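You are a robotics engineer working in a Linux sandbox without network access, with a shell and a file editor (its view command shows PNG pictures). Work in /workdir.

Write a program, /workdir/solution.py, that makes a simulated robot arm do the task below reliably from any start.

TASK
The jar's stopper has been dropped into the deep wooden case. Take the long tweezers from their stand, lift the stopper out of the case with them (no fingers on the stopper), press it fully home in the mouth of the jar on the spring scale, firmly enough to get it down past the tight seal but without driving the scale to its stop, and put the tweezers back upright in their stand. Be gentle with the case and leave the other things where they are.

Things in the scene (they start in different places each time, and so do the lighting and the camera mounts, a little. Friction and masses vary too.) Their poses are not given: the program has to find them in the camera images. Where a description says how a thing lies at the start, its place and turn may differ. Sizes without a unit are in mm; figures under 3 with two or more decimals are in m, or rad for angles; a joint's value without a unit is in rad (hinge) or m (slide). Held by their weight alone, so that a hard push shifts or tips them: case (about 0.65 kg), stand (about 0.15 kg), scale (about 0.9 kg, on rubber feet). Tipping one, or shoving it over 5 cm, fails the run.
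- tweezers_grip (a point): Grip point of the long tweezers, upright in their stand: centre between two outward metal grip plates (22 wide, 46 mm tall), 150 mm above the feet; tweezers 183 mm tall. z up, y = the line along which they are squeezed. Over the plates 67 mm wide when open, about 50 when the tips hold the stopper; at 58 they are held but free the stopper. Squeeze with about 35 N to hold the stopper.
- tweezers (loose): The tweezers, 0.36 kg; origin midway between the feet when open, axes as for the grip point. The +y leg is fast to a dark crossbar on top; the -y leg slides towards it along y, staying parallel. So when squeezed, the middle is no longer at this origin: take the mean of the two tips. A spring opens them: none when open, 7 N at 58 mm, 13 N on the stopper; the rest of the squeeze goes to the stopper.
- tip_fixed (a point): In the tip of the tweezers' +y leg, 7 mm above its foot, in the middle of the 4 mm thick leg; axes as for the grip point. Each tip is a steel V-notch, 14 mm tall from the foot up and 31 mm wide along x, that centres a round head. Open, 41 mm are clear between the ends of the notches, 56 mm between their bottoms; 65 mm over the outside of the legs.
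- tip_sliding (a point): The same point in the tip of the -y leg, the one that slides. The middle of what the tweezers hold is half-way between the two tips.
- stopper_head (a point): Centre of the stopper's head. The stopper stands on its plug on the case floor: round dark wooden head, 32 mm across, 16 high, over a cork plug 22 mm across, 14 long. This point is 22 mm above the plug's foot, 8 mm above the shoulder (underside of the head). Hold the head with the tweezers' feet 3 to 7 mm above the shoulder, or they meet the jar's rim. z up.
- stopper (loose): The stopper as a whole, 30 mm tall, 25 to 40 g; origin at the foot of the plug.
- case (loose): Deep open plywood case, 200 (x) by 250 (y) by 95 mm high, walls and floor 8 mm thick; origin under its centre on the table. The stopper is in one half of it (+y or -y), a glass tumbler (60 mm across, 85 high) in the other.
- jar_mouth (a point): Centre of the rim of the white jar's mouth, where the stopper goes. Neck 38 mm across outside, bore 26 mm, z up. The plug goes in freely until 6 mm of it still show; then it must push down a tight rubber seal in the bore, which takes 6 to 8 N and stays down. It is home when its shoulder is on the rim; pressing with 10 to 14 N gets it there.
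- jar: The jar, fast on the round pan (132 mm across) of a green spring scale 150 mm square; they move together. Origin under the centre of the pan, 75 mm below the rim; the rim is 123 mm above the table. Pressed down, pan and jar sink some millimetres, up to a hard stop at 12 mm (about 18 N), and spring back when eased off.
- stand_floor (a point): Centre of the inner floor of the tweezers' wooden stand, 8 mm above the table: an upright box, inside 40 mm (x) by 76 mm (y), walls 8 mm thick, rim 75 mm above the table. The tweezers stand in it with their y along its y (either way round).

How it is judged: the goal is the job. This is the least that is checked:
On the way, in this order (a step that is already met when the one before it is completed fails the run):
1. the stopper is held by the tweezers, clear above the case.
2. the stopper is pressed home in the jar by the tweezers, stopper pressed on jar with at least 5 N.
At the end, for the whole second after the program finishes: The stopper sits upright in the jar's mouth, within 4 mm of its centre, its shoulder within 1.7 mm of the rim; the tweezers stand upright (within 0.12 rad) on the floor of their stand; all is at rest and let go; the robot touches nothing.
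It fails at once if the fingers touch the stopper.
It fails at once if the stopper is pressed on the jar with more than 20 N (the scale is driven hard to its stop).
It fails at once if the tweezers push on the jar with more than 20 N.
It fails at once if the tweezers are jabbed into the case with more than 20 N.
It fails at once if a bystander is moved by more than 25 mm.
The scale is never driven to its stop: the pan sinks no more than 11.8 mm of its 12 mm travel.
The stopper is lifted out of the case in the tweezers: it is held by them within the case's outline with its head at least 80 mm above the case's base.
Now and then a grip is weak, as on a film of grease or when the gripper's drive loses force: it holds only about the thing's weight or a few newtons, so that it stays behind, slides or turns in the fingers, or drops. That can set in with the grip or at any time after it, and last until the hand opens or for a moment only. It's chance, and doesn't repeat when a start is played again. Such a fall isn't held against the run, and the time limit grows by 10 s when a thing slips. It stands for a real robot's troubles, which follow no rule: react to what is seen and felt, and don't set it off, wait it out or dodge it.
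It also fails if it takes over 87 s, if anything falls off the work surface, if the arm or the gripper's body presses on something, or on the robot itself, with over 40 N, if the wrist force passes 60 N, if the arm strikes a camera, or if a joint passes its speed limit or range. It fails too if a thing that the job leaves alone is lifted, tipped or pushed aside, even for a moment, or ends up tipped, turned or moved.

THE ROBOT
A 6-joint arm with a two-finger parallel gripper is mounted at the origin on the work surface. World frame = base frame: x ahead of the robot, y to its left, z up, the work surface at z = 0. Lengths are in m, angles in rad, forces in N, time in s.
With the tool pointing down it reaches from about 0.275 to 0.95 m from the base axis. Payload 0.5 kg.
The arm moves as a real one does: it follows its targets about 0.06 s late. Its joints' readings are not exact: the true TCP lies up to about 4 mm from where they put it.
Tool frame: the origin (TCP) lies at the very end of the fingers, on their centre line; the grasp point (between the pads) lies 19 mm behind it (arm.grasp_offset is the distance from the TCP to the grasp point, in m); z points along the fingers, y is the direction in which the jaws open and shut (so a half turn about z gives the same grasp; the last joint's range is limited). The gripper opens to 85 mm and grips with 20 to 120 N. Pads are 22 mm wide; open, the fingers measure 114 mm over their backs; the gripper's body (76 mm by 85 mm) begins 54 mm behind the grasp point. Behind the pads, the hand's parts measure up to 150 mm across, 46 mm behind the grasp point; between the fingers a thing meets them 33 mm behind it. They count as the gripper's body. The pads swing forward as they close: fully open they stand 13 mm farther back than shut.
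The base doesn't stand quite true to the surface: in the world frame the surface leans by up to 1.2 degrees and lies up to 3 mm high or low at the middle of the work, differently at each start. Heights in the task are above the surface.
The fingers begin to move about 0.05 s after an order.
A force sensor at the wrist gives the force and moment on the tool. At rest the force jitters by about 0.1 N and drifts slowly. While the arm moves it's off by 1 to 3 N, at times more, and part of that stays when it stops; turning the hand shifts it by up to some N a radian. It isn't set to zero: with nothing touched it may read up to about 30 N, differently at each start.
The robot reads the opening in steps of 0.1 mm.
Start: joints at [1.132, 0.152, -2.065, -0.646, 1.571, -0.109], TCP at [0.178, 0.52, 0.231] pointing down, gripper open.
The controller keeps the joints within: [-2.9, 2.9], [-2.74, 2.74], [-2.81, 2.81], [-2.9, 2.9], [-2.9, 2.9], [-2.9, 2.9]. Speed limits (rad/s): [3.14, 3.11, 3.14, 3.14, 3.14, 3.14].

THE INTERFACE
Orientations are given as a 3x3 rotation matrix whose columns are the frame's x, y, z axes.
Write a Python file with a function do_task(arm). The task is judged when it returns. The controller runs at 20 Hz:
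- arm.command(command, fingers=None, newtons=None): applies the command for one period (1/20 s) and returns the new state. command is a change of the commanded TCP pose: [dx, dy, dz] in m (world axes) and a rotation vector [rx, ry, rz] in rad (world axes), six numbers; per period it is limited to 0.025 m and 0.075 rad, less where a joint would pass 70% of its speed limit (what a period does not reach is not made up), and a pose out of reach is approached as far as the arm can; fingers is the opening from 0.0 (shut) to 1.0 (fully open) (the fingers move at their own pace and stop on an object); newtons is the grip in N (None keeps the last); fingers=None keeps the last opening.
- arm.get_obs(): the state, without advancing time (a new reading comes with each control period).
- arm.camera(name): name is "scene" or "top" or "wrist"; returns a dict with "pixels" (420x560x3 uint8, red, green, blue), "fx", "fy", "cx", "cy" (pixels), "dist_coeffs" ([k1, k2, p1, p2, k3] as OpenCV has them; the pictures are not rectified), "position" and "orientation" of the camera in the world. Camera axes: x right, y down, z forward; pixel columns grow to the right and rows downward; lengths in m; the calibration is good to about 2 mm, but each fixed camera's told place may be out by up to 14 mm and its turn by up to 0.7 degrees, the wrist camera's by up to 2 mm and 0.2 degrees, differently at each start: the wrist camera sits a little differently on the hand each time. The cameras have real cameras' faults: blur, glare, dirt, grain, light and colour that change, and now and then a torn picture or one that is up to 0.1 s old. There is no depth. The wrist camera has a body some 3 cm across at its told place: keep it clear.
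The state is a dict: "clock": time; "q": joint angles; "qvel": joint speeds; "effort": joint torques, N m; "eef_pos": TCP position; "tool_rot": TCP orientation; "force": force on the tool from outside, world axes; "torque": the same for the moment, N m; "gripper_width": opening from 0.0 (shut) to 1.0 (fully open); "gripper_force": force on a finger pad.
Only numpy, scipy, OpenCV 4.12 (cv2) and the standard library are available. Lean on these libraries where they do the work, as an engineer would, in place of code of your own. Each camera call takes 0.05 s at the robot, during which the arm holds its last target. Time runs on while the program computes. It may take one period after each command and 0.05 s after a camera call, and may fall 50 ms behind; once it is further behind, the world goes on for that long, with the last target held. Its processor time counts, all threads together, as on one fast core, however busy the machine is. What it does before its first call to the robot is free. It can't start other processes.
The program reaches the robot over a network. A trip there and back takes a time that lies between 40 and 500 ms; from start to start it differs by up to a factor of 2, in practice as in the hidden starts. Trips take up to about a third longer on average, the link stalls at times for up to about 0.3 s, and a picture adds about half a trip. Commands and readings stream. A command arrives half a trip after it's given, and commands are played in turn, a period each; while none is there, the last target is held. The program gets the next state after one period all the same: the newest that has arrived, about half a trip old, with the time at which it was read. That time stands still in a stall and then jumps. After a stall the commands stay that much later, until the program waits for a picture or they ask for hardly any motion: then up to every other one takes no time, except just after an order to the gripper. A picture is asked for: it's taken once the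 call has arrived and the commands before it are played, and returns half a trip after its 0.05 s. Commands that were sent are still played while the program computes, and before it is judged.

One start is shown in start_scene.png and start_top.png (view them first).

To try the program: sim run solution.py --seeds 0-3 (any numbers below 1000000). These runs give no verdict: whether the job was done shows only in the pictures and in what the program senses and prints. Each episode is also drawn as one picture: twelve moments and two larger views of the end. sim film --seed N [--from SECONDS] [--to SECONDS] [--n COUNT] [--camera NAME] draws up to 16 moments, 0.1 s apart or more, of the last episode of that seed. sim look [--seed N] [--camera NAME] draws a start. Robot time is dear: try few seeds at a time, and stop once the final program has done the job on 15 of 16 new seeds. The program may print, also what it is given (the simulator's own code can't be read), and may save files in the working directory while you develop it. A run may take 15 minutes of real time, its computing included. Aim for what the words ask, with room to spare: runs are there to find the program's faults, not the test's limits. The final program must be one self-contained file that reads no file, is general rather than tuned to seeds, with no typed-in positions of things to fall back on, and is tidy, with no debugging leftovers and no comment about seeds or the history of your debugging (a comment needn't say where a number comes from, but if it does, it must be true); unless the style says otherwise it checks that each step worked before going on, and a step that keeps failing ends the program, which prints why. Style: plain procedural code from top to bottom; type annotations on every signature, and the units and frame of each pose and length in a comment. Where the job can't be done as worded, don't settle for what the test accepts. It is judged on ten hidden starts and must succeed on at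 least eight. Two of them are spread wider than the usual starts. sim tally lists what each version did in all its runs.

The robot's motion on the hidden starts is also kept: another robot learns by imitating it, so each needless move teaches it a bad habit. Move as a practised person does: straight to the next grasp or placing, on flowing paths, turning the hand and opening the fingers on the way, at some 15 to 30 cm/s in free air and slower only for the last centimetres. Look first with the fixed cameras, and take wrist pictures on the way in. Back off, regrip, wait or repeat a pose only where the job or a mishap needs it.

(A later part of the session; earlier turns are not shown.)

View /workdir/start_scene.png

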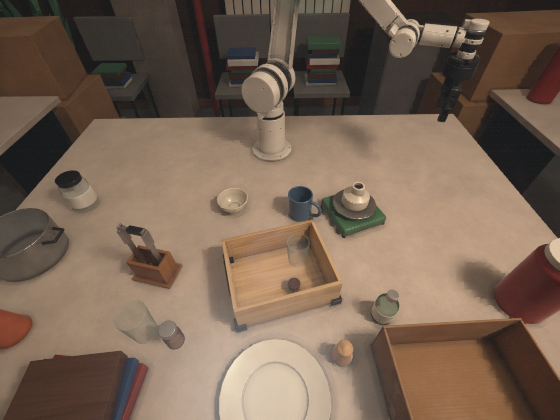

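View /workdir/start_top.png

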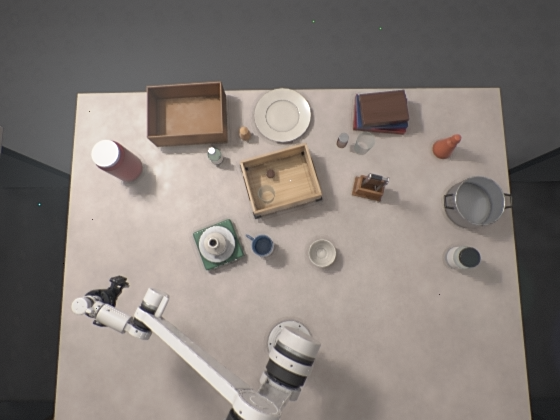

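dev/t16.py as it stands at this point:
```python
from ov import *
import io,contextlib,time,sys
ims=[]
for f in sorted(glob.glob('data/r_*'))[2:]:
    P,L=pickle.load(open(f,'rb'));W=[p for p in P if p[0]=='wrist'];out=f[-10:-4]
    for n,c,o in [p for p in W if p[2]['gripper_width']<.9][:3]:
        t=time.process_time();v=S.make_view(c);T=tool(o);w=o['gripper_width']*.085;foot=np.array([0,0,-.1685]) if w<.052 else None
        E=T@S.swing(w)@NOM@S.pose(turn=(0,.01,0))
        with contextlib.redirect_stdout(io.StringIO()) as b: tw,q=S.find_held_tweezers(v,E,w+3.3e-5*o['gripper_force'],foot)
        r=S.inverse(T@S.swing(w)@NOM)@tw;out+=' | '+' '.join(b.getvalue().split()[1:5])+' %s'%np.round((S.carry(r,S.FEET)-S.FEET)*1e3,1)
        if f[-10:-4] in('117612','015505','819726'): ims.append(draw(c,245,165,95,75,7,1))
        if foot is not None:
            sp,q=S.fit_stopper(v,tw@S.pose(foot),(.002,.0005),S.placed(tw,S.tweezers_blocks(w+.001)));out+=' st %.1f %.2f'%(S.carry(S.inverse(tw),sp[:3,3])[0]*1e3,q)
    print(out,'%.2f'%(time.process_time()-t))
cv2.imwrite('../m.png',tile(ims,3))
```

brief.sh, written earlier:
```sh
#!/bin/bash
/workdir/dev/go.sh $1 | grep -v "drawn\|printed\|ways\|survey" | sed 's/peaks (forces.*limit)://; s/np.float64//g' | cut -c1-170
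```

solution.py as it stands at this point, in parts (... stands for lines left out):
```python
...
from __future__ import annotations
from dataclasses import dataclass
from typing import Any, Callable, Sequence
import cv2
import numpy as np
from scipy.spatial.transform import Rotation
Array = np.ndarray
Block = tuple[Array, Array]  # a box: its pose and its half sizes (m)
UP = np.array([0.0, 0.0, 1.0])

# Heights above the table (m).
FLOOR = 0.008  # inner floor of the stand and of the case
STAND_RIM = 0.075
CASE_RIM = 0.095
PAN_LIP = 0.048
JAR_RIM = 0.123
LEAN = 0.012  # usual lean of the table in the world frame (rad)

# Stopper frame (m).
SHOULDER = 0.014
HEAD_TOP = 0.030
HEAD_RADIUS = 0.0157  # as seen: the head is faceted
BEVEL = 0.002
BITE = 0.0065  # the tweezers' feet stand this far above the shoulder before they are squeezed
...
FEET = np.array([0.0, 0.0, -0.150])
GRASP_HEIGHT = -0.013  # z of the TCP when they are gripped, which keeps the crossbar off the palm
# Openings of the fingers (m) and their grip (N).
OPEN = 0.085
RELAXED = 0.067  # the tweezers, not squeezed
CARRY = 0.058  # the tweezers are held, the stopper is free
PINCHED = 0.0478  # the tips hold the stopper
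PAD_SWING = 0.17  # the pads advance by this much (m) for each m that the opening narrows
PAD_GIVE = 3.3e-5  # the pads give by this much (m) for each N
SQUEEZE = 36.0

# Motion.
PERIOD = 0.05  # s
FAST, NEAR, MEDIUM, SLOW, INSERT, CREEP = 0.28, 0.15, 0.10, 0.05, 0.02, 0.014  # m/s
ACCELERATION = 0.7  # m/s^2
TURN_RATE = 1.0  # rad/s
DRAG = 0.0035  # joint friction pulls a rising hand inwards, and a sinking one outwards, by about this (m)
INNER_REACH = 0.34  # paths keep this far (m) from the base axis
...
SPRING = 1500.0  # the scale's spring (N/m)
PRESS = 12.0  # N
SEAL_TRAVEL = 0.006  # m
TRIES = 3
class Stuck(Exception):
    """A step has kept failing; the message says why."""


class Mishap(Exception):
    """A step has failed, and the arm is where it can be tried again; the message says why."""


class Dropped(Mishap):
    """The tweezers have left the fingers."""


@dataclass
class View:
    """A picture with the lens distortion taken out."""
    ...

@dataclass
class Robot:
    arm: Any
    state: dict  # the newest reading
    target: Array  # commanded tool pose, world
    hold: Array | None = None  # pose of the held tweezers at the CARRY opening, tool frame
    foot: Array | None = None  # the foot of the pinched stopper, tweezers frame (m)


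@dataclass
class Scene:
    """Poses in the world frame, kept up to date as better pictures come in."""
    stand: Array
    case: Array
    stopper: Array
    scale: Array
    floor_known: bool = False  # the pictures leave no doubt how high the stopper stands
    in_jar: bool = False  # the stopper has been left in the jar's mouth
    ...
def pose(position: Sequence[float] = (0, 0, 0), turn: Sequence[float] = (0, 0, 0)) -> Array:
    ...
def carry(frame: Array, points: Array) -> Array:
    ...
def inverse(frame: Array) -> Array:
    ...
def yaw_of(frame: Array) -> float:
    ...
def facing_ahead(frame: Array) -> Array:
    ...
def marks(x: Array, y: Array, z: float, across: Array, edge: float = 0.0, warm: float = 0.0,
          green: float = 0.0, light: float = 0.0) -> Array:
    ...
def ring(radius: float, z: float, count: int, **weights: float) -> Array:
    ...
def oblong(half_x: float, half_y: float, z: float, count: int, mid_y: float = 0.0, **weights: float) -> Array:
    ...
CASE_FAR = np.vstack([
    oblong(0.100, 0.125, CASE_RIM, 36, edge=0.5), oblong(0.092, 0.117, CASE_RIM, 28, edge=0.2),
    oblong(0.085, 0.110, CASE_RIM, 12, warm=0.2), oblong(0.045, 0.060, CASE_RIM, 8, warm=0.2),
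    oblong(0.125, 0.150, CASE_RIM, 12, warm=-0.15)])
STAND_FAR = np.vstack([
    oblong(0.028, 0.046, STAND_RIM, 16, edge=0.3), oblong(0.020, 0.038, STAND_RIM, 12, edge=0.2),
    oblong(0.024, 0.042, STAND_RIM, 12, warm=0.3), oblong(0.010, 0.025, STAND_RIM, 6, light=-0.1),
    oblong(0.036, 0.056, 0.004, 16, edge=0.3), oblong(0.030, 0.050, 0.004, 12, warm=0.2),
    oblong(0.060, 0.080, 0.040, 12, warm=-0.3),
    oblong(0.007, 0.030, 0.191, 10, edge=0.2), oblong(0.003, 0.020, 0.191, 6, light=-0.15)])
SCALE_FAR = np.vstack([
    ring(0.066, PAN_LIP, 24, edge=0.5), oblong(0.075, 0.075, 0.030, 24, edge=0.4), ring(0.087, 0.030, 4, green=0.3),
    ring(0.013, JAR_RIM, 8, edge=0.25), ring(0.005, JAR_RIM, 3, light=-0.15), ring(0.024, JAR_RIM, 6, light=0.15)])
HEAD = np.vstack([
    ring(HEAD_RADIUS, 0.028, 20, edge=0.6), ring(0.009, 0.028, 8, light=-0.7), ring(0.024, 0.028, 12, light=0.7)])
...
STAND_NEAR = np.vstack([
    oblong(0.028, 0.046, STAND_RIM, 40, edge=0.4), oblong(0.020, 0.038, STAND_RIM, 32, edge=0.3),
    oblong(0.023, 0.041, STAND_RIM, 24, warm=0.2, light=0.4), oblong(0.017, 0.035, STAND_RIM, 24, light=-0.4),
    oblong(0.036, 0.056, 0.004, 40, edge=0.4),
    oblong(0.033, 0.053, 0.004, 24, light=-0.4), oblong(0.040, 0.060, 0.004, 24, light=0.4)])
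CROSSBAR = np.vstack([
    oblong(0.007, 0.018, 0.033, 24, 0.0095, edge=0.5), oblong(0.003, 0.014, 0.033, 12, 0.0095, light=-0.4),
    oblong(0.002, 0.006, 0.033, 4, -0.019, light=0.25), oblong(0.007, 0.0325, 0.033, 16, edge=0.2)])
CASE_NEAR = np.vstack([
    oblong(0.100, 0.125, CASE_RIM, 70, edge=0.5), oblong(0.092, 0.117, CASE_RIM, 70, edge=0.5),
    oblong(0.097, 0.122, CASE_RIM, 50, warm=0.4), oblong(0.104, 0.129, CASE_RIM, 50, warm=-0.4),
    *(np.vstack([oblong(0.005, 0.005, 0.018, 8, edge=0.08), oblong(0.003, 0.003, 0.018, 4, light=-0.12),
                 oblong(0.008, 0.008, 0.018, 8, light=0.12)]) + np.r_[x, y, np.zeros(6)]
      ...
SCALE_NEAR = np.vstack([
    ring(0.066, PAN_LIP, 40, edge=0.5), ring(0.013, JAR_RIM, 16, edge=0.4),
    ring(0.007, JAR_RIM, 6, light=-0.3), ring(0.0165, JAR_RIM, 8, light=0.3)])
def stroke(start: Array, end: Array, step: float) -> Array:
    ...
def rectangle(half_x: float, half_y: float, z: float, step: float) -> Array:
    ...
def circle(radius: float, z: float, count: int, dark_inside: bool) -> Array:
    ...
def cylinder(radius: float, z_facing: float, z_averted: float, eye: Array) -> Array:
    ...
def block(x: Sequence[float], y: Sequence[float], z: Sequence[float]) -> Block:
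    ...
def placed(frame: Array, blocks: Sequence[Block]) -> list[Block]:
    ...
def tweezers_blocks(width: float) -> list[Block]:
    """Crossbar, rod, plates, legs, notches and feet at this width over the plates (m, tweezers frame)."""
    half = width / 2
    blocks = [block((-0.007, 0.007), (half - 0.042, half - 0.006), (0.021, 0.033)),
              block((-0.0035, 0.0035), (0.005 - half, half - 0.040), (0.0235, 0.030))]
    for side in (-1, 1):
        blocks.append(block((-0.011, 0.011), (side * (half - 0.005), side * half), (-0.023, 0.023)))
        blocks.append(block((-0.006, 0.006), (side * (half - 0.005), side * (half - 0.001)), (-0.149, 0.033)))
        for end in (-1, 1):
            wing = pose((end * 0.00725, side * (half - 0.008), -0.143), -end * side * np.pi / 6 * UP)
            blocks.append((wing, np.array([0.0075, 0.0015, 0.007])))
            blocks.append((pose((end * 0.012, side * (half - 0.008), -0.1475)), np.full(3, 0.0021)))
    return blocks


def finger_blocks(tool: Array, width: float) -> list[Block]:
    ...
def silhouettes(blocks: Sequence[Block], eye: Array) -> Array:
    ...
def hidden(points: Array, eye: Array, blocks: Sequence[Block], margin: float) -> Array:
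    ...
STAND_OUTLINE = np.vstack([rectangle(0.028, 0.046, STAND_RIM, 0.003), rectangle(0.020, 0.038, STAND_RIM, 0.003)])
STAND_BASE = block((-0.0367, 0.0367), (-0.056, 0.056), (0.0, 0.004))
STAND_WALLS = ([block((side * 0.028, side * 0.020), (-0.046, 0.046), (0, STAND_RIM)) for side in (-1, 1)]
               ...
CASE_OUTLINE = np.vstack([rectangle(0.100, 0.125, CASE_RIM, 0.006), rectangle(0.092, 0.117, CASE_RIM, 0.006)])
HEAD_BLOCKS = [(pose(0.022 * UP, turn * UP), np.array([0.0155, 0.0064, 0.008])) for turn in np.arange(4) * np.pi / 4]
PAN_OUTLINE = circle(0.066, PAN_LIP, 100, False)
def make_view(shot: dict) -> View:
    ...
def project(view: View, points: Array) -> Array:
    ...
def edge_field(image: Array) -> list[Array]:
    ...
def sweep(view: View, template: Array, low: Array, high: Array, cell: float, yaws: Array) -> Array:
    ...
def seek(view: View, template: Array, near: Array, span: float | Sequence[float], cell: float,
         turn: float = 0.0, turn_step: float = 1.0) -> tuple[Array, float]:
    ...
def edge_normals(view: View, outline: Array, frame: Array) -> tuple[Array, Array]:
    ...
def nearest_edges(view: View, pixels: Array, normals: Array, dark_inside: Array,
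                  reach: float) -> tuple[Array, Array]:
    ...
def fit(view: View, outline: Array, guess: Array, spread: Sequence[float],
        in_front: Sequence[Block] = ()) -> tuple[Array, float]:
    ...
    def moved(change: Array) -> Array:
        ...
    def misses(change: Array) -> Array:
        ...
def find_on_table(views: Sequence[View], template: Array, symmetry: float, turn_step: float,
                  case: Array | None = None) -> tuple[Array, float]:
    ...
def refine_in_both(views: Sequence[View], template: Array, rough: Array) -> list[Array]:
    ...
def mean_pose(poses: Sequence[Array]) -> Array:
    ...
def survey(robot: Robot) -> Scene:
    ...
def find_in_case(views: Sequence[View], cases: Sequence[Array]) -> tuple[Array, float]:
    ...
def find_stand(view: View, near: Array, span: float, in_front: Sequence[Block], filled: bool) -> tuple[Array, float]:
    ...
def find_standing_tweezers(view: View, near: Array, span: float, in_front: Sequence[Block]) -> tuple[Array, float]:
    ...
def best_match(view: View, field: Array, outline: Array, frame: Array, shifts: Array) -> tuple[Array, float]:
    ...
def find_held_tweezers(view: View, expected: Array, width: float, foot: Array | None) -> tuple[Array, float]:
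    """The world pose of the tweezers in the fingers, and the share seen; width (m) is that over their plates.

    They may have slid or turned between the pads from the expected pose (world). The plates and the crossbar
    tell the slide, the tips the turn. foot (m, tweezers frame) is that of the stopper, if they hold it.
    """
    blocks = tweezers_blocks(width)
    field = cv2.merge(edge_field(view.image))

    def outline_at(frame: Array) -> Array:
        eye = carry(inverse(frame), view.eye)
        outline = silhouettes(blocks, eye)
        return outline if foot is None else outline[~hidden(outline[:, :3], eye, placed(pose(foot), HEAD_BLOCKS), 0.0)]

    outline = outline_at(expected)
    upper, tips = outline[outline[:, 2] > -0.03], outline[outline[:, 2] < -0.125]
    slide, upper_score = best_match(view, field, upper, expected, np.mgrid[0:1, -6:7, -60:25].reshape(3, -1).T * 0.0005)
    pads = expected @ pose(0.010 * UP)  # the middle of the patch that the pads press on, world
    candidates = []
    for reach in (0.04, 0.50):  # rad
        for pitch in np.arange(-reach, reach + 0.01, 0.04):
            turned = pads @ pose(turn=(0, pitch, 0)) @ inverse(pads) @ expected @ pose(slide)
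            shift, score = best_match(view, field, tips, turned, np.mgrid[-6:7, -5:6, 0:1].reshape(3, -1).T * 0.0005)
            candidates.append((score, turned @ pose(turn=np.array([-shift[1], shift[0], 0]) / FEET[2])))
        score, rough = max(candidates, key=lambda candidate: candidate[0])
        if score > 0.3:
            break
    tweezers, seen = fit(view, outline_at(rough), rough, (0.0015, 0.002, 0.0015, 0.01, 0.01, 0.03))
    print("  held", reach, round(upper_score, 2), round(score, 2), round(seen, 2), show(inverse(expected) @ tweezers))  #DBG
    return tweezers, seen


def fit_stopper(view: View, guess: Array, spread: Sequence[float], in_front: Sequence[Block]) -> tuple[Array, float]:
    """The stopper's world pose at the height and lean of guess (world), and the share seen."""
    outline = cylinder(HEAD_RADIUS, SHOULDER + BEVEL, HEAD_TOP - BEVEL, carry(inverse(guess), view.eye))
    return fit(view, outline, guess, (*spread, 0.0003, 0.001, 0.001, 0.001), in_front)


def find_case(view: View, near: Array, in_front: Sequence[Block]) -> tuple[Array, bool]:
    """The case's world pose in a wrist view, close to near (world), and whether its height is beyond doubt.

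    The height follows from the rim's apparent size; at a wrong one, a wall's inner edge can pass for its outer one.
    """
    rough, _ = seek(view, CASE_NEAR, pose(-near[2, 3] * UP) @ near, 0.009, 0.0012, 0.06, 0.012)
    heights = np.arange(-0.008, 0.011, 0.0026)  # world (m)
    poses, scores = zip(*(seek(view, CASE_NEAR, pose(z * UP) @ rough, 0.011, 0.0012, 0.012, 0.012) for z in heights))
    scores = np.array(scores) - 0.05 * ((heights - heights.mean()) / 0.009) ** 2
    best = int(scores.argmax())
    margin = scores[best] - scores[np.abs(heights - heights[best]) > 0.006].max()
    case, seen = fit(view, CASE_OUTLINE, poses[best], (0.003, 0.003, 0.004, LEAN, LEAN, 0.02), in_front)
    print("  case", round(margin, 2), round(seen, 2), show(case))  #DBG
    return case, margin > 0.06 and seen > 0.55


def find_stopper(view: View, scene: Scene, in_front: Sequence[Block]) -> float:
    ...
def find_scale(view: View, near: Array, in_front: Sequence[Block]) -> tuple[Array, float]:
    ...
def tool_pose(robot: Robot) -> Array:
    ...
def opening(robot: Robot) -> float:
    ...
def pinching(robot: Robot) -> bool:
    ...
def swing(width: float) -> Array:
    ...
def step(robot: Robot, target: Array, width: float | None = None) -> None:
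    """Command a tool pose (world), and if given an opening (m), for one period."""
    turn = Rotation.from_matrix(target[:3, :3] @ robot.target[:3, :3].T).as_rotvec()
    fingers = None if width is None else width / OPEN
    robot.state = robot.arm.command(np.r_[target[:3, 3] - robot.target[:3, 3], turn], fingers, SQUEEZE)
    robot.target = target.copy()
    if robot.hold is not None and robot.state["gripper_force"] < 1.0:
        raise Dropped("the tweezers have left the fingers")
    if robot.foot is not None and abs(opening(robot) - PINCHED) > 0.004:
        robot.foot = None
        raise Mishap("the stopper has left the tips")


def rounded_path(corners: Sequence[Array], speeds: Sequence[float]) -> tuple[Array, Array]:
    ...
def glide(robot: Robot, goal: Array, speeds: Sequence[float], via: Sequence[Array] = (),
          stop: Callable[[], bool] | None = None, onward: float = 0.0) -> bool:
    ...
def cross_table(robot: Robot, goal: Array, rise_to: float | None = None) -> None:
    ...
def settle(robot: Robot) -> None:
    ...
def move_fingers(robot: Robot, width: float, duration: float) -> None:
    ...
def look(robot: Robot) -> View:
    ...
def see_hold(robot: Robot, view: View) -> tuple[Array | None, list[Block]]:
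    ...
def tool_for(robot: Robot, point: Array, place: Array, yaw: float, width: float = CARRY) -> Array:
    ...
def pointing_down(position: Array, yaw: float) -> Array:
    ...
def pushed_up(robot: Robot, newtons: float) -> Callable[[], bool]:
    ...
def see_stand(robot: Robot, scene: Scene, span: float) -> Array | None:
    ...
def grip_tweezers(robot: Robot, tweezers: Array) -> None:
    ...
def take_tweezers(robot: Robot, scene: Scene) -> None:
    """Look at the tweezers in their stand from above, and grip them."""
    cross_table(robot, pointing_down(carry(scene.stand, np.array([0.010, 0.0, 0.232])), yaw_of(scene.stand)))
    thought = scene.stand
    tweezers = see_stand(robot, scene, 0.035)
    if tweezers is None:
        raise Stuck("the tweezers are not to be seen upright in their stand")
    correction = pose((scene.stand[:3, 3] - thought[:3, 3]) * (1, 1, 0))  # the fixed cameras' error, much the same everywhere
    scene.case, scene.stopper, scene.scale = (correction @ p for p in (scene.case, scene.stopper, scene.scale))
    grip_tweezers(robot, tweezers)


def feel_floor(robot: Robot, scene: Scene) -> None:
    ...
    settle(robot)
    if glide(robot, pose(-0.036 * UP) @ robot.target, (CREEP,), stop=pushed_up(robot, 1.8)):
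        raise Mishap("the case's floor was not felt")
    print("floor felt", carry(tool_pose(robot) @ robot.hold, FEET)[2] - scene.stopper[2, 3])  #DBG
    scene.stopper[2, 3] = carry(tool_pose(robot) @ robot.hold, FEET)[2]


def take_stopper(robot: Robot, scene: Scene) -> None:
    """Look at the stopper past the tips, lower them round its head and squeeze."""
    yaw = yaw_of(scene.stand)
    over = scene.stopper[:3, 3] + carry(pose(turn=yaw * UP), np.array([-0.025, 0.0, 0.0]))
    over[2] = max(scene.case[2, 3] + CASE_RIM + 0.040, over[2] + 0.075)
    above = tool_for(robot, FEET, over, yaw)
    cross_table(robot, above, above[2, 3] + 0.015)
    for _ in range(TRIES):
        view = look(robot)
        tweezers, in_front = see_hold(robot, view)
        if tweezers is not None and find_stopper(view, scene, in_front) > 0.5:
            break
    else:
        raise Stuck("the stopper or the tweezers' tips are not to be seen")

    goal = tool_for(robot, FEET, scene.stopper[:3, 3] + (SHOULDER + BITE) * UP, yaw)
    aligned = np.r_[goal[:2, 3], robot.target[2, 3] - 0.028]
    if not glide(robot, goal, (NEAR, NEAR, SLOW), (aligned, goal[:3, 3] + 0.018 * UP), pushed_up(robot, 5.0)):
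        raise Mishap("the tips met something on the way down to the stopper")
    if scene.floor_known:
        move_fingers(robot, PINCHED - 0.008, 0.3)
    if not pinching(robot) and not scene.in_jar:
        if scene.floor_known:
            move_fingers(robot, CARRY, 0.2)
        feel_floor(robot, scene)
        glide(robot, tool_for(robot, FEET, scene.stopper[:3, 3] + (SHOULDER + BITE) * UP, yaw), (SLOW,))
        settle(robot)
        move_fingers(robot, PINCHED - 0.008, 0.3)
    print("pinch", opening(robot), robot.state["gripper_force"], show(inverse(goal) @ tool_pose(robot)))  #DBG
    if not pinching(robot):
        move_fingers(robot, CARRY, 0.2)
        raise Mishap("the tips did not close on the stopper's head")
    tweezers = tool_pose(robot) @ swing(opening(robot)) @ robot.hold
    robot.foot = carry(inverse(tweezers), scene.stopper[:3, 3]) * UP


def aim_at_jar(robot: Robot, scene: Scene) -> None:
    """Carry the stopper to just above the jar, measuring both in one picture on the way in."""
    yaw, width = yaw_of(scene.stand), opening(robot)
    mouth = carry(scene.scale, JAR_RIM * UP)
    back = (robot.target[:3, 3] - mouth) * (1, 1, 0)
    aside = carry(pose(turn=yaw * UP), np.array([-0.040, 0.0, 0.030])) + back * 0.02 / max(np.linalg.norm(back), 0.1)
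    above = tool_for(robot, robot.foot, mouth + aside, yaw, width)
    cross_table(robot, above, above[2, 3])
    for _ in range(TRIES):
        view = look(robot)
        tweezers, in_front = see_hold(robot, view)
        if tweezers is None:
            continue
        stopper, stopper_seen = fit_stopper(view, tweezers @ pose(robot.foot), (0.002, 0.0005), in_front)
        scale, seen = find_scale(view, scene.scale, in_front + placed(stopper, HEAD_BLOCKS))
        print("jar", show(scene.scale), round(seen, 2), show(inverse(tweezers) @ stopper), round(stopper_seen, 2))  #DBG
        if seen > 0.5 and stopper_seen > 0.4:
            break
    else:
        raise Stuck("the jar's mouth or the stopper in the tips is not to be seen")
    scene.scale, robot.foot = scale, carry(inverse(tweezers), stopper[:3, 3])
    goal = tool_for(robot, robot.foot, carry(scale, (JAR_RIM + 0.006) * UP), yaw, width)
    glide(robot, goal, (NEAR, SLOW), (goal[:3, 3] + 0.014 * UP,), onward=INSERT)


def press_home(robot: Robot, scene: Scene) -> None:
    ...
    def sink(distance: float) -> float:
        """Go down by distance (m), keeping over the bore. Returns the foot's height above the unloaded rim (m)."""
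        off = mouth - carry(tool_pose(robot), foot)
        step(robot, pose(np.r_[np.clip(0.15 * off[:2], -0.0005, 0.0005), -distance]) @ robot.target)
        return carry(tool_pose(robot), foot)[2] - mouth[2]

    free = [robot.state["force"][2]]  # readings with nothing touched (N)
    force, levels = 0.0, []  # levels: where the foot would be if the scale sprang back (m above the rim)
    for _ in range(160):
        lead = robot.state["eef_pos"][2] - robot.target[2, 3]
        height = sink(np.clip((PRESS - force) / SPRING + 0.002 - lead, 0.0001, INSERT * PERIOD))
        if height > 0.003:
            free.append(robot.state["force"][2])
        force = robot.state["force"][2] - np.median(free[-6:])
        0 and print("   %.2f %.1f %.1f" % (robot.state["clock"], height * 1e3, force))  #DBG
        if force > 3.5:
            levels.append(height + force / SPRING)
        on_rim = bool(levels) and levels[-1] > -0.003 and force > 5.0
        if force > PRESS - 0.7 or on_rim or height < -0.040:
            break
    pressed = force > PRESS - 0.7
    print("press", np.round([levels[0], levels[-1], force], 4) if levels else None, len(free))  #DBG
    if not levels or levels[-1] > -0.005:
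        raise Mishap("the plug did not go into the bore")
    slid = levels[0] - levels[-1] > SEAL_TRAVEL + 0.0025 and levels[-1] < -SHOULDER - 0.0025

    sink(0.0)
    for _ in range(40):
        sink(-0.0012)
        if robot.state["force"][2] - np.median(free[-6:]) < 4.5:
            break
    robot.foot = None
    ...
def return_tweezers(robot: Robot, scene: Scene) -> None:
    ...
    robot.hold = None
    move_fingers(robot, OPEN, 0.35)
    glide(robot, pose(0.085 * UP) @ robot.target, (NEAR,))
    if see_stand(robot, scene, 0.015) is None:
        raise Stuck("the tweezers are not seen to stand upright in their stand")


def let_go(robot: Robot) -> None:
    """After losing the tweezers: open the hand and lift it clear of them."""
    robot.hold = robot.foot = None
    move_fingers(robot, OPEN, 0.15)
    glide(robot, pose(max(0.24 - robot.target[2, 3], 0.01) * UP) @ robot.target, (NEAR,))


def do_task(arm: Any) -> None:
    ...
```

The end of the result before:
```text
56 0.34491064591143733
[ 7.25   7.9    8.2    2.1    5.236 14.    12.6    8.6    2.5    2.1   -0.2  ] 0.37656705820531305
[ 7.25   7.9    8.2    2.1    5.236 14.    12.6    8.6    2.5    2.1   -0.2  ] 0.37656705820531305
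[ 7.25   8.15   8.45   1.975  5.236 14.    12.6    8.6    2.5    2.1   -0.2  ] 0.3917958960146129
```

```bash
cd /workdir; python3 - <<'E'
s=open('solution.py').read()
def rep(a,b):
    global s
    assert s.count(a)==1,(s.count(a),a)
    s=s.replace(a,b)
def between(a,b,new):
    global s
    i=s.index(a);j=s.index(b,i) if b else len(s);s=s[:i]+new+s[j:]
rep("(-0.149, 0.033)","(-0.150, 0.033)")
rep("side * (half - 0.008), -0.143)","side * (half - 0.0082), -0.143)")
rep("np.array([0.0075, 0.0015, 0.007])","np.array([0.0084, 0.002, 0.007])")
rep("(end * 0.012, side * (half - 0.008), -0.1475)","(end * 0.0126, side * (half - 0.0086), -0.1475)")
between("    for reach in (0.04, 0.50)","    tweezers, seen = fit(view, outline_at",'''    for pitch in np.arange(-0.48, 0.49, 0.04):
        turned = pads @ pose(turn=(0, pitch, 0)) @ inverse(pads) @ expected @ pose(slide)
        shift, score = best_match(view, field, tips, turned, np.mgrid[-6:7, -5:6, 0:1].reshape(3, -1).T * 0.0005)
        unlikely = 0.06 * min(1.0, (pitch / 0.08) ** 2)
        candidates.append((score - unlikely, turned @ pose(turn=np.array([-shift[1], shift[0], 0]) / FEET[2])))
    score, rough = max(candidates, key=lambda candidate: candidate[0])
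''')
rep('print("  held", reach,','print("  held", 0,')
rep("margin > 0.06 and","margin > 0.07 and")
rep("def find_case(",'''def find_held_stopper(view: View, tweezers: Array, foot: Array, in_front: Sequence[Block]) -> tuple[Array, float]:
    """The foot of the stopper in the tips (m, tweezers frame), given about where it is, and the share seen."""
    fits = [fit_stopper(view, tweezers @ pose(foot + (x, 0, 0)), (0.002, 0.0005), in_front) for x in (0.0, -0.003, 0.003)]
    stopper, seen = max(fits, key=lambda found: found[1])
    foot = carry(inverse(tweezers), stopper[:3, 3])
    sight = foot + 0.022 * UP - carry(inverse(tweezers), view.eye)
    # The notches centre the head, so a head that seems well off centre is higher or lower than was thought.
    return foot - sight / sight[0] * (foot[0] - np.clip(foot[0], -0.002, 0.002)), seen


def find_case(''')
between("        stopper, stopper_seen = fit_stopper(view, tweezers @ pose(robot.foot)","    goal = tool_for(robot, robot.foot, carry(scale",'''        foot, stopper_seen = find_held_stopper(view, tweezers, robot.foot, in_front)
        scale, seen = find_scale(view, scene.scale, in_front + placed(tweezers @ pose(foot), HEAD_BLOCKS))
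        print("jar", show(scene.scale), round(seen, 2), foot * 1e3, round(stopper_seen, 2))  #DBG
        if seen > 0.5 and stopper_seen > 0.4:
            break
    else:
        raise Stuck("the jar's mouth or the stopper in the tips is not to be seen")
    scene.scale, robot.foot, robot.squeeze = scale, foot, FIRM_SQUEEZE
''')
rep("SQUEEZE = 36.0\n","SQUEEZE = 36.0\nFIRM_SQUEEZE = 55.0  # while pressing, so that a slippery head does not ride up in the tips\n")
rep("tweezers frame (m)\n\n\n@dataclass\nclass Scene","tweezers frame (m)\n    squeeze: float = SQUEEZE  # N\n\n\n@dataclass\nclass Scene")
rep("fingers, SQUEEZE)","fingers, robot.squeeze)")
rep("    robot.foot = None\n    move_fingers(robot, CARRY, 0.25)","    robot.foot, robot.squeeze = None, SQUEEZE\n    move_fingers(robot, CARRY, 0.25)")
rep("height < -0.040","height < -0.055")
rep('''class Dropped(Mishap):''','''class WeakGrip(Mishap):
    """The tweezers are still in the fingers, but need a fresh grip."""


class Dropped(Mishap):''')
rep('''        raise Stuck("the stopper or the tweezers' tips are not to be seen")
''','''        raise Stuck("the stopper or the tweezers' tips are not to be seen")
    if abs(robot.hold[2, 3] - GRASP_HEIGHT) > 0.008 or abs(robot.hold[0, 2]) > 0.15 or opening(robot) > CARRY + 0.002:
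        raise WeakGrip("the tweezers have slipped in the fingers")
''')
rep('''        move_fingers(robot, PINCHED - 0.008, 0.3)
    if not pinching(robot) and''','''        pinch(robot)
    if not pinching(robot) and''')
rep('''        move_fingers(robot, PINCHED - 0.008, 0.3)
    print(''','''        pinch(robot)
    print(''')
rep("def take_stopper(",'''def pinch(robot: Robot) -> None:
    """Squeeze the tweezers as far as they go."""
    move_fingers(robot, PINCHED - 0.008, 0.3)
    if robot.state["gripper_force"] < SQUEEZE / 2:
        move_fingers(robot, CARRY, 0.2)
        raise WeakGrip("the fingers are too weak to squeeze the tweezers")


def take_stopper(''')
between("def let_go(",None,'''def pick_up_again(robot: Robot, scene: Scene) -> None:
    """After losing the tweezers: open the hand, lift it clear, and grip them again if they stand below it."""
    last = tool_pose(robot) @ robot.hold
    robot.hold, robot.foot, robot.squeeze = None, None, SQUEEZE
    move_fingers(robot, OPEN, 0.15)
    nearest = min((scene.stand, scene.case), key=lambda place: np.linalg.norm(place[:2, 3] - last[:2, 3]))
    ground = np.r_[last[:2, 3], nearest[2, 3]]
    glide(robot, pointing_down(ground + max(LOOK_HEIGHT, last[2, 3]) * UP, yaw_of(scene.stand)), (NEAR,))
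    tweezers, seen = find_standing_tweezers(look(robot), pose(ground + FLOOR * UP - FEET, yaw_of(last) * UP), 0.025,
                                            finger_blocks(tool_pose(robot), OPEN))
    print("below", show(tweezers), seen)  #DBG
    if seen > 0.5:
        grip_tweezers(robot, tweezers)


def do_task(arm: Any) -> None:
    robot = Robot(arm, arm.get_obs(), np.eye(4))
    robot.target = tool_pose(robot)
    trouble: Mishap | None = None
    try:
        scene = survey(robot)
        for _ in range(MISHAPS + 1):
            try:
                if isinstance(trouble, Dropped):
                    pick_up_again(robot, scene)
                if isinstance(trouble, WeakGrip):
                    return_tweezers(robot, scene)
                if robot.hold is None:
                    take_tweezers(robot, scene)
                if not scene.home:
                    if robot.foot is None:
                        take_stopper(robot, scene)
                    aim_at_jar(robot, scene)
                    press_home(robot, scene)
                return_tweezers(robot, scene)
                print("Done: the stopper is home and the tweezers are back in their stand.")
                return
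            except Mishap as mishap:
                print(f"Mishap at {robot.state['clock']:.1f} s: {mishap}")
                trouble = mishap
        raise Stuck(f"too many mishaps, the last being that {trouble}")
    except Stuck as why:
        print(f"Stopped: {why}")
''')
rep("TRIES = 3\n","\nTRIES = 3  # pictures of one thing\nMISHAPS = 4  # in the whole job\n")
rep("np.array([0.010, 0.0, 0.232])","np.array([0.010, 0.0, LOOK_HEIGHT])")
rep("LEAN = 0.012","LOOK_HEIGHT = 0.232  # of the TCP, when looking at upright tweezers\nLEAN = 0.012")
open('solution.py','w').write(s)
E
cd dev; python3 t16.py | cut -c1-175 | sed 's/| 0 /| /g'
```

```text
410928 | 0.52 0.41 0.68 [-3.9  1.6 -0.6] | 0.54 0.36 0.68 [-2.9  1.5 -1. ] st 0.1 1.00 | 0.57 0.36 0.69 [-2.8  1.6 -0.4] 0.13
411661 | 0.65 0.38 0.82 [-2.2  0.3 -1.3] | 0.64 0.3 0.75 [-1.4  0.2 -2. ] st 0.5 1.00 | 0.64 0.33 0.78 [-1.   0.3 -1.4] 0.14
411771 | 0.57 0.52 0.8 [-1.3 -0.  -0.8] | 0.61 0.34 0.65 [ 0.2  0.1 -1.5] st 0.1 0.93 | 0.63 0.34 0.72 [ 0.2 -0.1 -0.9] 0.14
412887 | 0.61 0.32 0.7 [ 2.5  0.2 -0.9] | 0.61 0.35 0.68 [ 3.8  0.2 -1.6] st 0.5 0.57 | 0.6 0.34 0.68 [ 4.   0.3 -1.2] st 0.5 0.57 0.14
437815 | 0.56 0.41 0.69 [-2.3  0.6 -2.9] | 0.49 0.32 0.66 [-1.2  0.9 -1.3] st 0.7 1.00 | 0.59 0.35 0.71 [-1.5  0.  -2.4] 0.13
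446606 | 0.52 0.29 0.66 [-2.5 -1.3 -2.4] | 0.56 0.34 0.7 [-3.  -1.1 -2.8] st 0.7 1.00 | 0.55 0.33 0.68 [-2.7 -1.1 -3.1] 0.10
601984 | 0.58 0.34 0.72 [-3.2 -0.7 -0. ] | 0.55 0.32 0.71 [-3.3 -0.6 -0.4] st 0.3 1.00 | 0.62 0.34 0.76 [-3.3 -0.7  0.1] 0.10
603862 | 0.48 0.32 0.57 [-2.5 -0.3 -0.4] | 0.53 0.34 0.63 [-3.1 -0.1 -0.3] st 0.1 1.00 | 0.54 0.33 0.65 [-3.1 -0.2 -0.7] 0.09
604677 | 0.52 0.4 0.7 [-1.6  0.6  0.1] | 0.6 0.37 0.68 [-1.9  0.3 -0.2] st 0.1 1.00 | 0.55 0.37 0.75 [-1.4  0.5  0.3] 0.10
616946 | 0.29 0.34 0.65 [ 2.8  1.4 -0. ] | 0.36 0.27 0.64 [ 2.2  1.5 -2.8] st -1.5 0.89 | 0.31 0.34 0.61 [ 2.9  1.3 -0.1] 0.09
819726 | 0.48 0.37 0.7 [-2.3  2.  -0.6] | 0.53 0.33 0.68 [-2.5  2.6 -0.7] st 0.3 1.00 | 0.53 0.32 0.76 [-2.2  2.3 -0.6] 0.17
820164 | 0.6 0.47 0.74 [ 0.7 -1.  -0.7] | 0.58 0.32 0.71 [ 0.3 -1.2 -1.3] st 0.3 1.00 | 0.64 0.38 0.72 [ 1.1 -0.9 -0.6] 0.13
820761 | 0.57 0.43 0.77 [ 1.1  0.  -1.2] | 0.59 0.31 0.64 [ 1.2 -0.1 -0.3] st 0.1 1.00 | 0.61 0.43 0.68 [ 0.8  0.2 -1.2] 0.15
821995 | 0.55 0.42 0.7 [-2.4 -1.3 -0.8] | 0.54 0.37 0.65 [-2.7 -1.4 -1.5] st -0.1 1.00 | 0.56 0.32 0.71 [-2.8 -1.4 -1.3] 0.10
848585 | 0.54 0.39 0.74 [-1.1  4.3 -2.4] | 0.6 0.36 0.66 [-0.9  4.3 -1.8] st 2.5 0.93 | 0.6 0.35 0.65 [-0.7  4.2 -2.2] st 2.6 0.64 0.11
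849433 | 0.61 0.42 0.78 [-0.  -0.9 -0.4] | 0.59 0.3 0.66 [-0.2 -1.1 -1.9] st -0.5 1.00 | 0.6 0.42 0.7 [ 0.  -0.9 -0.7] 0.10
853942 | 0.49 0.43 0.73 [-2.5 -0.1 -1. ] | 0.53 0.34 0.68 [-2.6 -0.4 -1.4] st 0.1 1.00 | 0.56 0.37 0.69 [-1.8  0.2 -1.1] 0.11
856382 | 0.68 0.43 0.77 [-1.1  1.  -2.3] | 0.56 0.33 0.71 [-1.4  1.3 -1.8] st 0.3 1.00 | 0.63 0.36 0.75 [-0.8  1.1 -2.2] 0.14
014356 | 0.53 0.39 0.67 [-1.4 -2.1 -2.5] | 0.57 0.36 0.73 [-1.9 -1.9 -4.6] st 0.4 1.00 | 0.51 0.4 0.68 [-1.7 -2.  -3. ] 0.14
015225 | 0.49 0.27 0.65 [ 2.6  0.1 -0.9] | 0.58 0.32 0.67 [ 2.4  0.4 -0.4] st 0.5 1.00 | 0.53 0.37 0.64 [ 3.6 -0.1 -1.5] 0.09
015505 | 0.54 0.46 0.7 [-1.8 -1.6 -0.5] | 0.49 0.25 0.61 [-1.6 -1.2 -0.6] st -0.7 1.00 | 0.58 0.43 0.68 [-1.9 -1.6 -0.5] 0.16
019228 | 0.63 0.32 0.73 [ 0.8  2.4 -0.4] | 0.59 0.35 0.71 [ 0.5  2.  -1.3] st 0.3 1.00 | 0.66 0.41 0.78 [ 0.6  1.7 -0.6] 0.13
036692 | 0.51 0.46 0.79 [ 1.  -1.8 -1. ] | 0.58 0.26 0.65 [ 0.9 -1.7 -2.1] st -0.1 0.29 | 0.58 0.26 0.68 [ 0.9 -1.7 -2. ] st -0.0 0.21 0.10
045134 | 0.54 0.48 0.75 [-2.4 -0.3 -1.1] | 0.55 0.36 0.62 [-2.5 -0.5 -1.2] st 0.1 0.94 | 0.58 0.41 0.66 [-2.5 -0.1 -1.2] 0.09
051588 | 0.56 0.33 0.75 [ 0.4  2.7 -0.4] | 0.62 0.38 0.66 [ 0.7  2.8 -0.3] st 0.8 1.00 | 0.57 0.3 0.76 [ 1.1  2.5 -0.3] 0.11
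062309 | 0.51 0.43 0.77 [-2.5  0.8  0.3] | 0.54 0.35 0.66 [-2.7  0.9 -0.4] st 0.1 1.00 | 0.54 0.24 0.71 [-2.6  1.2  0.3] 0.10
065338 | 0.58 0.26 0.62 [-0.   0.  -0.1] | 0.59 0.38 0.67 [-0.1  0.2 -1.3] st 0.0 1.00 | 0.58 0.33 0.68 [ 0.3  0.3 -0.4] 0.12
079448 | 0.47 0.4 0.63 [ 0.8  0.8 -0.8] | 0.44 0.38 0.63 [ 0.8  0.5 -2. ] st -0.4 0.94 | 0.55 0.4 0.62 [ 0.7  1.  -1.1] 0.12
086053 | 0.45 0.34 0.72 [ 0.7 -0.4 -1.1] | 0.56 0.28 0.64 [ 0.7 -0.1 -1.5] st -0.1 1.00 | 0.54 0.23 0.66 [ 1.6 -0.4 -0.6] 0.13
117612 | 0.5 0.43 0.7 [-1.7 -2.2 -2.6] | 0.54 0.41 0.75 [ 0.7 -0.5 -1.5] | 0.53 0.42 0.73 [ 0.7 -0.2 -1.3] 0.16
```

```bash
cd /workdir; sed -i 's/np.clip(foot\[0\], -0.002, 0.002)/np.clip(foot[0], -0.0012, 0.0012)/' solution.py
cat > dev/inj.py <<'E'
import sys
mode=sys.argv[1];s=open('/workdir/solution.py').read()
s+='''

_MODE=%r
_ST={'n':0,'on':False,'done':False,'w':None}
_step=step
def step(robot,target,width=None):
    st=_ST
    if width is not None: st['w']=width
    z=target[2,3];rising=z>robot.target[2,3]+1e-4;sinking=z<robot.target[2,3]-1e-4
    if not st['done'] and not st['on'] and robot.hold is not None:
        if _MODE=='behind' and rising: st['on']=True
        if _MODE=='slide' and z>.27: st['on']=True
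        if _MODE=='low' and sinking and z<.172 and robot.state['clock']>6: st['on']=True
        if st['on']: print('INJECT',robot.state['clock'])
    if st['on']:
        st['n']+=1
        if _MODE=='slide':
            width=.0655
            if st['n']>%s: st['on']=False;st['done']=True;width=CARRY
        elif robot.hold is None: st['on']=False;st['done']=True
        else: width=.069
    _step(robot,target,width)
if _MODE=='rim':
    _fs=find_scale
    def find_scale(*a):
        F,q=_fs(*a);_ST['n']+=1
        return (pose((.004,.002,0))@F if _ST['n']==1 else F),q
if _MODE=='deep':
    _fc=find_case
    def find_case(*a):
        F,q=_fc(*a);return pose(-.010*UP)@F,q
'''%(mode,sys.argv[2] if len(sys.argv)>2 else 3)
open('/workdir/dev/injected.py','w').write(s)
E
for s in 15 23 25 29; do dev/brief.sh $s | grep "^seed\|wrist_N\|Mishap\|Done\|Stopped\|press\|pinch\|case\|jar \|floor\|Error\|LOG"; done
for m in "behind 30" "slide 31" "low 32" "rim 33" "deep 34"; do set -- $m; echo "== $1"; python3 dev/inj.py $1; SRC=dev/injected.py dev/brief.sh $2 | grep -v "scale\|stand again"; done
```

```text
seed 15: ran (24.17 s, 0.71 s of it while the program computed)
   {'wrist_N': 7.95, 'joint_speed': 0.23}
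      case 0.28 0.99 [571.4 -46.9  -1.3][ 0.002  0.002 -0.543]
    pinch 0.04778114754098361 37.273187041282654 [-0.2  0.4  0.4][-0.     0.     0.001]
    jar [ 442.6 -374.4    0. ][0.    0.    0.277] 1.0 [  -0.4702   -0.0068 -168.3686] 0.71
    press [-0.0069 -0.013  11.4851] 8
    Done: the stopper is home and the tweezers are back in their stand.
    LOG /workdir/dev/data/r_220402186.pkl clock 22.625
seed 23: ran (26.12 s, 0.76 s of it while the program computed)
   {'wrist_N': 8.81, 'joint_speed': 0.24}
      case 0.14 0.9 [544.5 -52.6   7.1][-0.016 -0.006 -0.39 ]
    pinch 0.04778114754098361 37.27839410305023 [-0.4 -0.5  0.3][-0.  0. -0.]
    jar [592.6 374.9   0. ][ 0.     0.    -0.105] 1.0 [  -0.1066   -0.0175 -168.4475] 1.0
    press [-0.007  -0.0133 11.5021] 9
    Done: the stopper is home and the tweezers are back in their stand.
    LOG /workdir/dev/data/r_220456227.pkl clock 24.5333
seed 25: ran (35.09 s, 1.05 s of it while the program computed)
   {'wrist_N': 8.84, 'joint_speed': 0.26}
      case 0.21 0.9 [450.  -61.5   2.1][-0.003  0.002 -0.26 ]
    pinch 0.04778114754098361 37.292001843452454 [-0.1 -0.6  0.3][0.001 0.001 0.   ]
    jar [322.8 317.6   0. ][0.    0.    0.307] 1.0 [   0.0069    0.002  -168.5126] 1.0
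    press [-0.0077 -0.019  11.982 ] 9
    Mishap at 18.5 s: the stopper was not felt to go home
    pinch 0.04765573770491803 37.53750264644623 [ 0.2 -0.3 -0. ][-0.001  0.001 -0.   ]
    jar [321.4 326.5   2.4][0.    0.    0.307] 0.94 [   0.5886    0.0251 -168.8071] 0.94
    press [-0.0129 -0.0134 11.4069] 8
    Done: the stopper is home and the tweezers are back in their stand.
    LOG /workdir/dev/data/r_220531544.pkl clock 33.4667
seed 29: ran (25.46 s, 0.81 s of it while the program computed)
   {'wrist_N': 9.98, 'joint_speed': 0.26}
      case 0.3 0.96 [495.7  -2.3   4. ][-0.006 -0.011 -0.422]
    pinch 0.04765573770491803 37.19213783740997 [ 0.1 -0.5 -0. ][0.    0.001 0.   ]
    jar [448.1 278.1   0. ][0.   0.   0.09] 0.98 [   0.2796   -0.0604 -168.7657] 0.85
    press [-0.0062 -0.0125 11.5783] 8
    Done: the stopper is home and the tweezers are back in their stand.
    LOG /workdir/dev/data/r_220589035.pkl clock 23.8417
== behind
seed 30: ran (27.11 s, 0.73 s of it while the program computed)
   {'wrist_N': 8.99, 'joint_speed': 0.2}
    stand [487.  365.5   0. ][ 0.     0.    -0.299] [489.2 372.3  -3.1][-0.003 -0.025 -0.309] 0.99 [  0.6   0.3 158.7][-0.004  0.011  0.   ] 0.72
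    INJECT 4.2417
    Mishap at 4.4 s: the tweezers have left the fingers
    below [486.5 374.9 155.6][-0.007 -0.019 -0.314] 0.752542372881356
      held 0 0.54 0.43 0.74 [ 1.2  0.3 -0.1][0.    0.002 0.001]
      case 0.38 0.91 [462.5  27.2  -1.4][-0.003 -0.012 -0.089]
    stopper [472.5  -6.9   8. ][ 0.     0.    -0.105] [471.2 -17.    6.9][-0.    -0.    -0.105] 0.69
    pinch 0.04778114754098361 37.280094623565674 [-0.2  0.3  0.2][-0.001  0.001  0.001]
      held 0 0.53 0.35 0.66 [ 0.1  0.2 -0.2][-0.002  0.001  0.004]
    jar [ 447.2 -319.2    0. ][0.    0.    0.105] 1.0 [  -0.4397   -0.0376 -168.547 ] 1.0
    press [-0.0085 -0.0146 11.4029] 8
      held 0 0.58 0.47 0.73 [-0.  -0.3  0.3][ 0.002  0.    -0.005]
    placed at [-0.0005  0.0006 -0.001 ]
    stand [489.5 371.9  -1.2][-0.014 -0.023 -0.307] [489.2 372.2  -2. ][-0.011 -0.022 -0.307] 0.97 [  0.1   1.8 158.3][ 0.004  0.009 -0.006] 0.75
    Done: the stopper is home and the tweezers are back in their stand.
    LOG /workdir/dev/data/r_220651558.pkl clock 25.5667
1 run
== slide
seed 31: ran (11.96 s, 0.44 s of it while the program computed)
   {'wrist_N': 4.97, 'joint_speed': 0.23}
    stand [ 606.  -344.5    0. ][ 0.     0.    -0.254] [ 599.3 -346.3    2.9][ 0.001 -0.019 -0.259] 0.91 [  0.9   0.7 158.7][-0.003  0.003  0.002] 0.7
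    INJECT 7.2833
    Mishap at 7.5 s: the tweezers have left the fingers
    below [ 618.  -320.1  161. ][-0.012  0.005  2.903] 0.40711462450592883
    stand [ 599.3 -346.3    2.9][ 0.001 -0.019 -0.259] [ 594.7 -337.7    3.6][-0.001 -0.018 -0.072] 0.81 [  4.4  -4.7 157.8][0.022 0.003 3.132] 0.23
    stand [ 599.3 -346.3    2.9][ 0.001 -0.019 -0.259] [ 594.9 -337.8    3.8][-0.    -0.02  -0.076] 0.82 [  3.1  -4.7 157.9][0.031 0.003 3.14 ] 0.24
    stand [ 599.3 -346.3    2.9][ 0.001 -0.019 -0.259] [ 594.9 -337.8    3.8][-0.001 -0.02  -0.075] 0.79 [  4.5  -6.8 157.9][-0.003  0.018  0.002] 0.21
    Stopped: the tweezers are not to be seen upright in their stand
    LOG /workdir/dev/data/r_220687276.pkl clock 10.35
1 run
== low
seed 32: ran (18.31 s, 1.43 s of it while the program computed)
   {'wrist_N': 10.15, 'joint_speed': 0.19}
    stand [457. 443.   0.][0.    0.    0.104] [462.2 427.8   4. ][-0.001 -0.018  0.139] 0.96 [  5.5   0.3 157.8][ 0.003  0.03  -0.032] 0.55
      held 0 0.4 0.32 0.56 [-1.6  0.5  2.1][-0.003 -0.013  0.025]
      case 0.32 0.9 [625.6 -46.5   5.5][-0.005 -0.008  0.078]
    stopper [595.9   5.7   8. ][0.    0.    0.075] [603.7  -5.2  13.1][0.    0.    0.075] 0.62
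    Mishap at 8.6 s: the tips met something on the way down to the stopper
      held 0 0.49 0.12 0.54 [ 1.  -0.6 -0.2][ 0.005 -0.036 -0.002]
      case 0.41 0.91 [625.6 -46.6   5.4][-0.007 -0.008  0.077]
    stopper [603.7  -5.2  13.1][0.    0.    0.075] [603.3  -6.   13. ][ 0.    -0.     0.075] 0.48
      held 0 0.54 0.2 0.6 [-1.5  0.6 -0.3][ 0.022  0.045 -0.016]
      case 0.45 0.92 [625.6 -46.6   5.4][-0.007 -0.008  0.078]
    stopper [603.7  -5.2  13.1][0.    0.    0.075] [604.   -5.7  13. ][0.    0.    0.075] 0.4
      held 0 0.56 0.37 0.62 [-0.3  0.  -0.4][ 0.    -0.006 -0.003]
      case 0.46 0.92 [625.6 -46.6   5.5][-0.007 -0.008  0.078]
    stopper [603.7  -5.2  13.1][0.    0.    0.075] [604.9  -6.2  13. ][-0.     0.     0.075] 0.58
    INJECT 12.35
    Mishap at 12.4 s: the tips met something on the way down to the stopper
    Mishap at 12.6 s: the tweezers have left the fingers
    below [587.8  18.9 163.7][ 0.005 -0.005  0.088] 0.4418604651162791
    stand [462.2 427.8   4. ][-0.001 -0.018  0.139] [462.4 427.8   5.5][-0.008 -0.016  0.141] 0.95 [  9.8   6.8 158.1][-0.025  0.038 -3.139] 0.3
    stand [462.2 427.8   4. ][-0.001 -0.018  0.139] [463.6 428.    5.7][-0.006 -0.032  0.143] 0.93 [ 11.1   6.8 157.6][ 0.014  0.036 -0.024] 0.32
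    stand [462.2 427.8   4. ][-0.001 -0.018  0.139] [462.3 427.9   4.6][-0.009 -0.019  0.14 ] 0.94 [ 10.3   6.6 158.1][-0.024  0.036 -3.138] 0.3
    Stopped: the tweezers are not to be seen upright in their stand
    LOG /workdir/dev/data/r_220734485.pkl clock 16.7417
1 run
== rim
seed 33: ran (25.63 s, 0.82 s of it while the program computed)
   {'wrist_N': 9.27, 'joint_speed': 0.26}
    stand [ 426.5 -305.5    0. ][0.    0.    0.075] [ 433.1 -307.4    1.4][-0.01   0.008  0.035] 0.9 [  1.    0.  158.4][ 0.002  0.004 -0.001] 0.71
      held 0 0.42 0.43 0.7 [1.9 0.2 0.2][-0.001  0.012 -0.001]
      case 0.4 0.94 [545.7 -68.6  -0.8][-0.006  0.007 -0.056]
    stopper [ 580.4 -100.6    8. ][ 0.    0.   -0.06] [581.  -98.4   7.1][-0.    0.   -0.06] 0.96
    pinch 0.04778114754098361 37.33363151550293 [-0.2 -0.7  0.4][ 0.001  0.    -0.   ]
      held 0 0.59 0.34 0.69 [ 0.3 -0.5  0.2][ 0.003  0.003 -0.001]
    jar [538.6 292.6   0. ][0.    0.    1.189] 1.0 [   0.2029    0.0254 -168.3522] 1.0
    press [-0.007  -0.0131 11.4424] 9
      held 0 0.61 0.39 0.7 [-0.2  0.5  0.1][-0.002  0.001 -0.003]
    placed at [-0.0002  0.0003  0.0012]
    stand [ 432.8 -307.5    1.7][-0.011  0.011  0.036] [ 433.2 -307.7    2.2][-0.012  0.008  0.037] 0.97 [  0.7   1.3 157.9][0.002 0.003 0.008] 0.7
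    Done: the stopper is home and the tweezers are back in their stand.
    LOG /workdir/dev/data/r_220790235.pkl clock 24.05
1 run
== deep
seed 34: ran (32.37 s, 0.91 s of it while the program computed)
   {'wrist_N': 8.55, 'joint_speed': 0.17}
    stand [583. 334.   0.][0.    0.    0.299] [586.6 339.3   0.1][ 0.002 -0.008  0.325] 0.93 [  1.1   0.3 158.9][-0.003  0.012 -0.   ] 0.73
      held 0 0.49 0.4 0.72 [ 2.   1.  -0.4][ 0.     0.006 -0.   ]
      case 0.35 0.89 [497.6  -4.2  -2.1][ 0.002  0.001 -0.146]
    stopper [531.7 -29.1   8. ][ 0.    0.   -0.15] [527.4 -33.5  -4.1][ 0.   -0.   -0.15] 0.88
    pinch 0.04765573770491803 37.203558683395386 [-0.2 -0.8  0.4][ 0.001  0.001 -0.   ]
      held 0 0.6 0.24 0.6 [ 0.2 -0.2 -0.2][ 0.002  0.    -0.001]
    jar [ 517.1 -330.7    0. ][0.    0.    0.142] 1.0 [  -1.2       0.257  -159.7688] 0.56
    press [-0.0095 -0.0098 11.6243] 9
    Mishap at 15.5 s: the stopper was not felt to go home
      held 0 0.62 0.24 0.71 [-0.1  0.2  0.2][-0.001 -0.    -0.001]
    stopper [ 510.9 -331.1  109.1][0. 0. 0.] [ 508.4 -330.4  109.2][ 0. -0. -0.] 0.9
    pinch 0.04778114754098361 37.54754304885864 [ 0.3 -0.7  0.3][ 0.001  0.001 -0.   ]
      held 0 0.58 0.32 0.61 [ 0.1 -0.4 -0. ][0.001 0.    0.001]
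    jar [ 510.9 -331.1   -1.9][0.    0.    0.142] 1.0 [  -1.2      -0.0013 -167.2517] 0.94
    press [-0.0103 -0.0166 11.4778] 8
      held 0 0.63 0.46 0.74 [-0.   0.4  0.2][-0.004  0.002 -0.   ]
    placed at [0.0002 0.0004 0.0007]
    stand [586.8 339.    0.2][ 0.    -0.009  0.322] [586.8 339.4   0.7][-0.001 -0.009  0.325] 0.97 [  0.9  -0.8 158.6][ 0.001  0.01  -0.003] 0.7
    Done: the stopper is home and the tweezers are back in their stand.
    LOG /workdir/dev/data/r_220861090.pkl clock 30.7667
1 run
```

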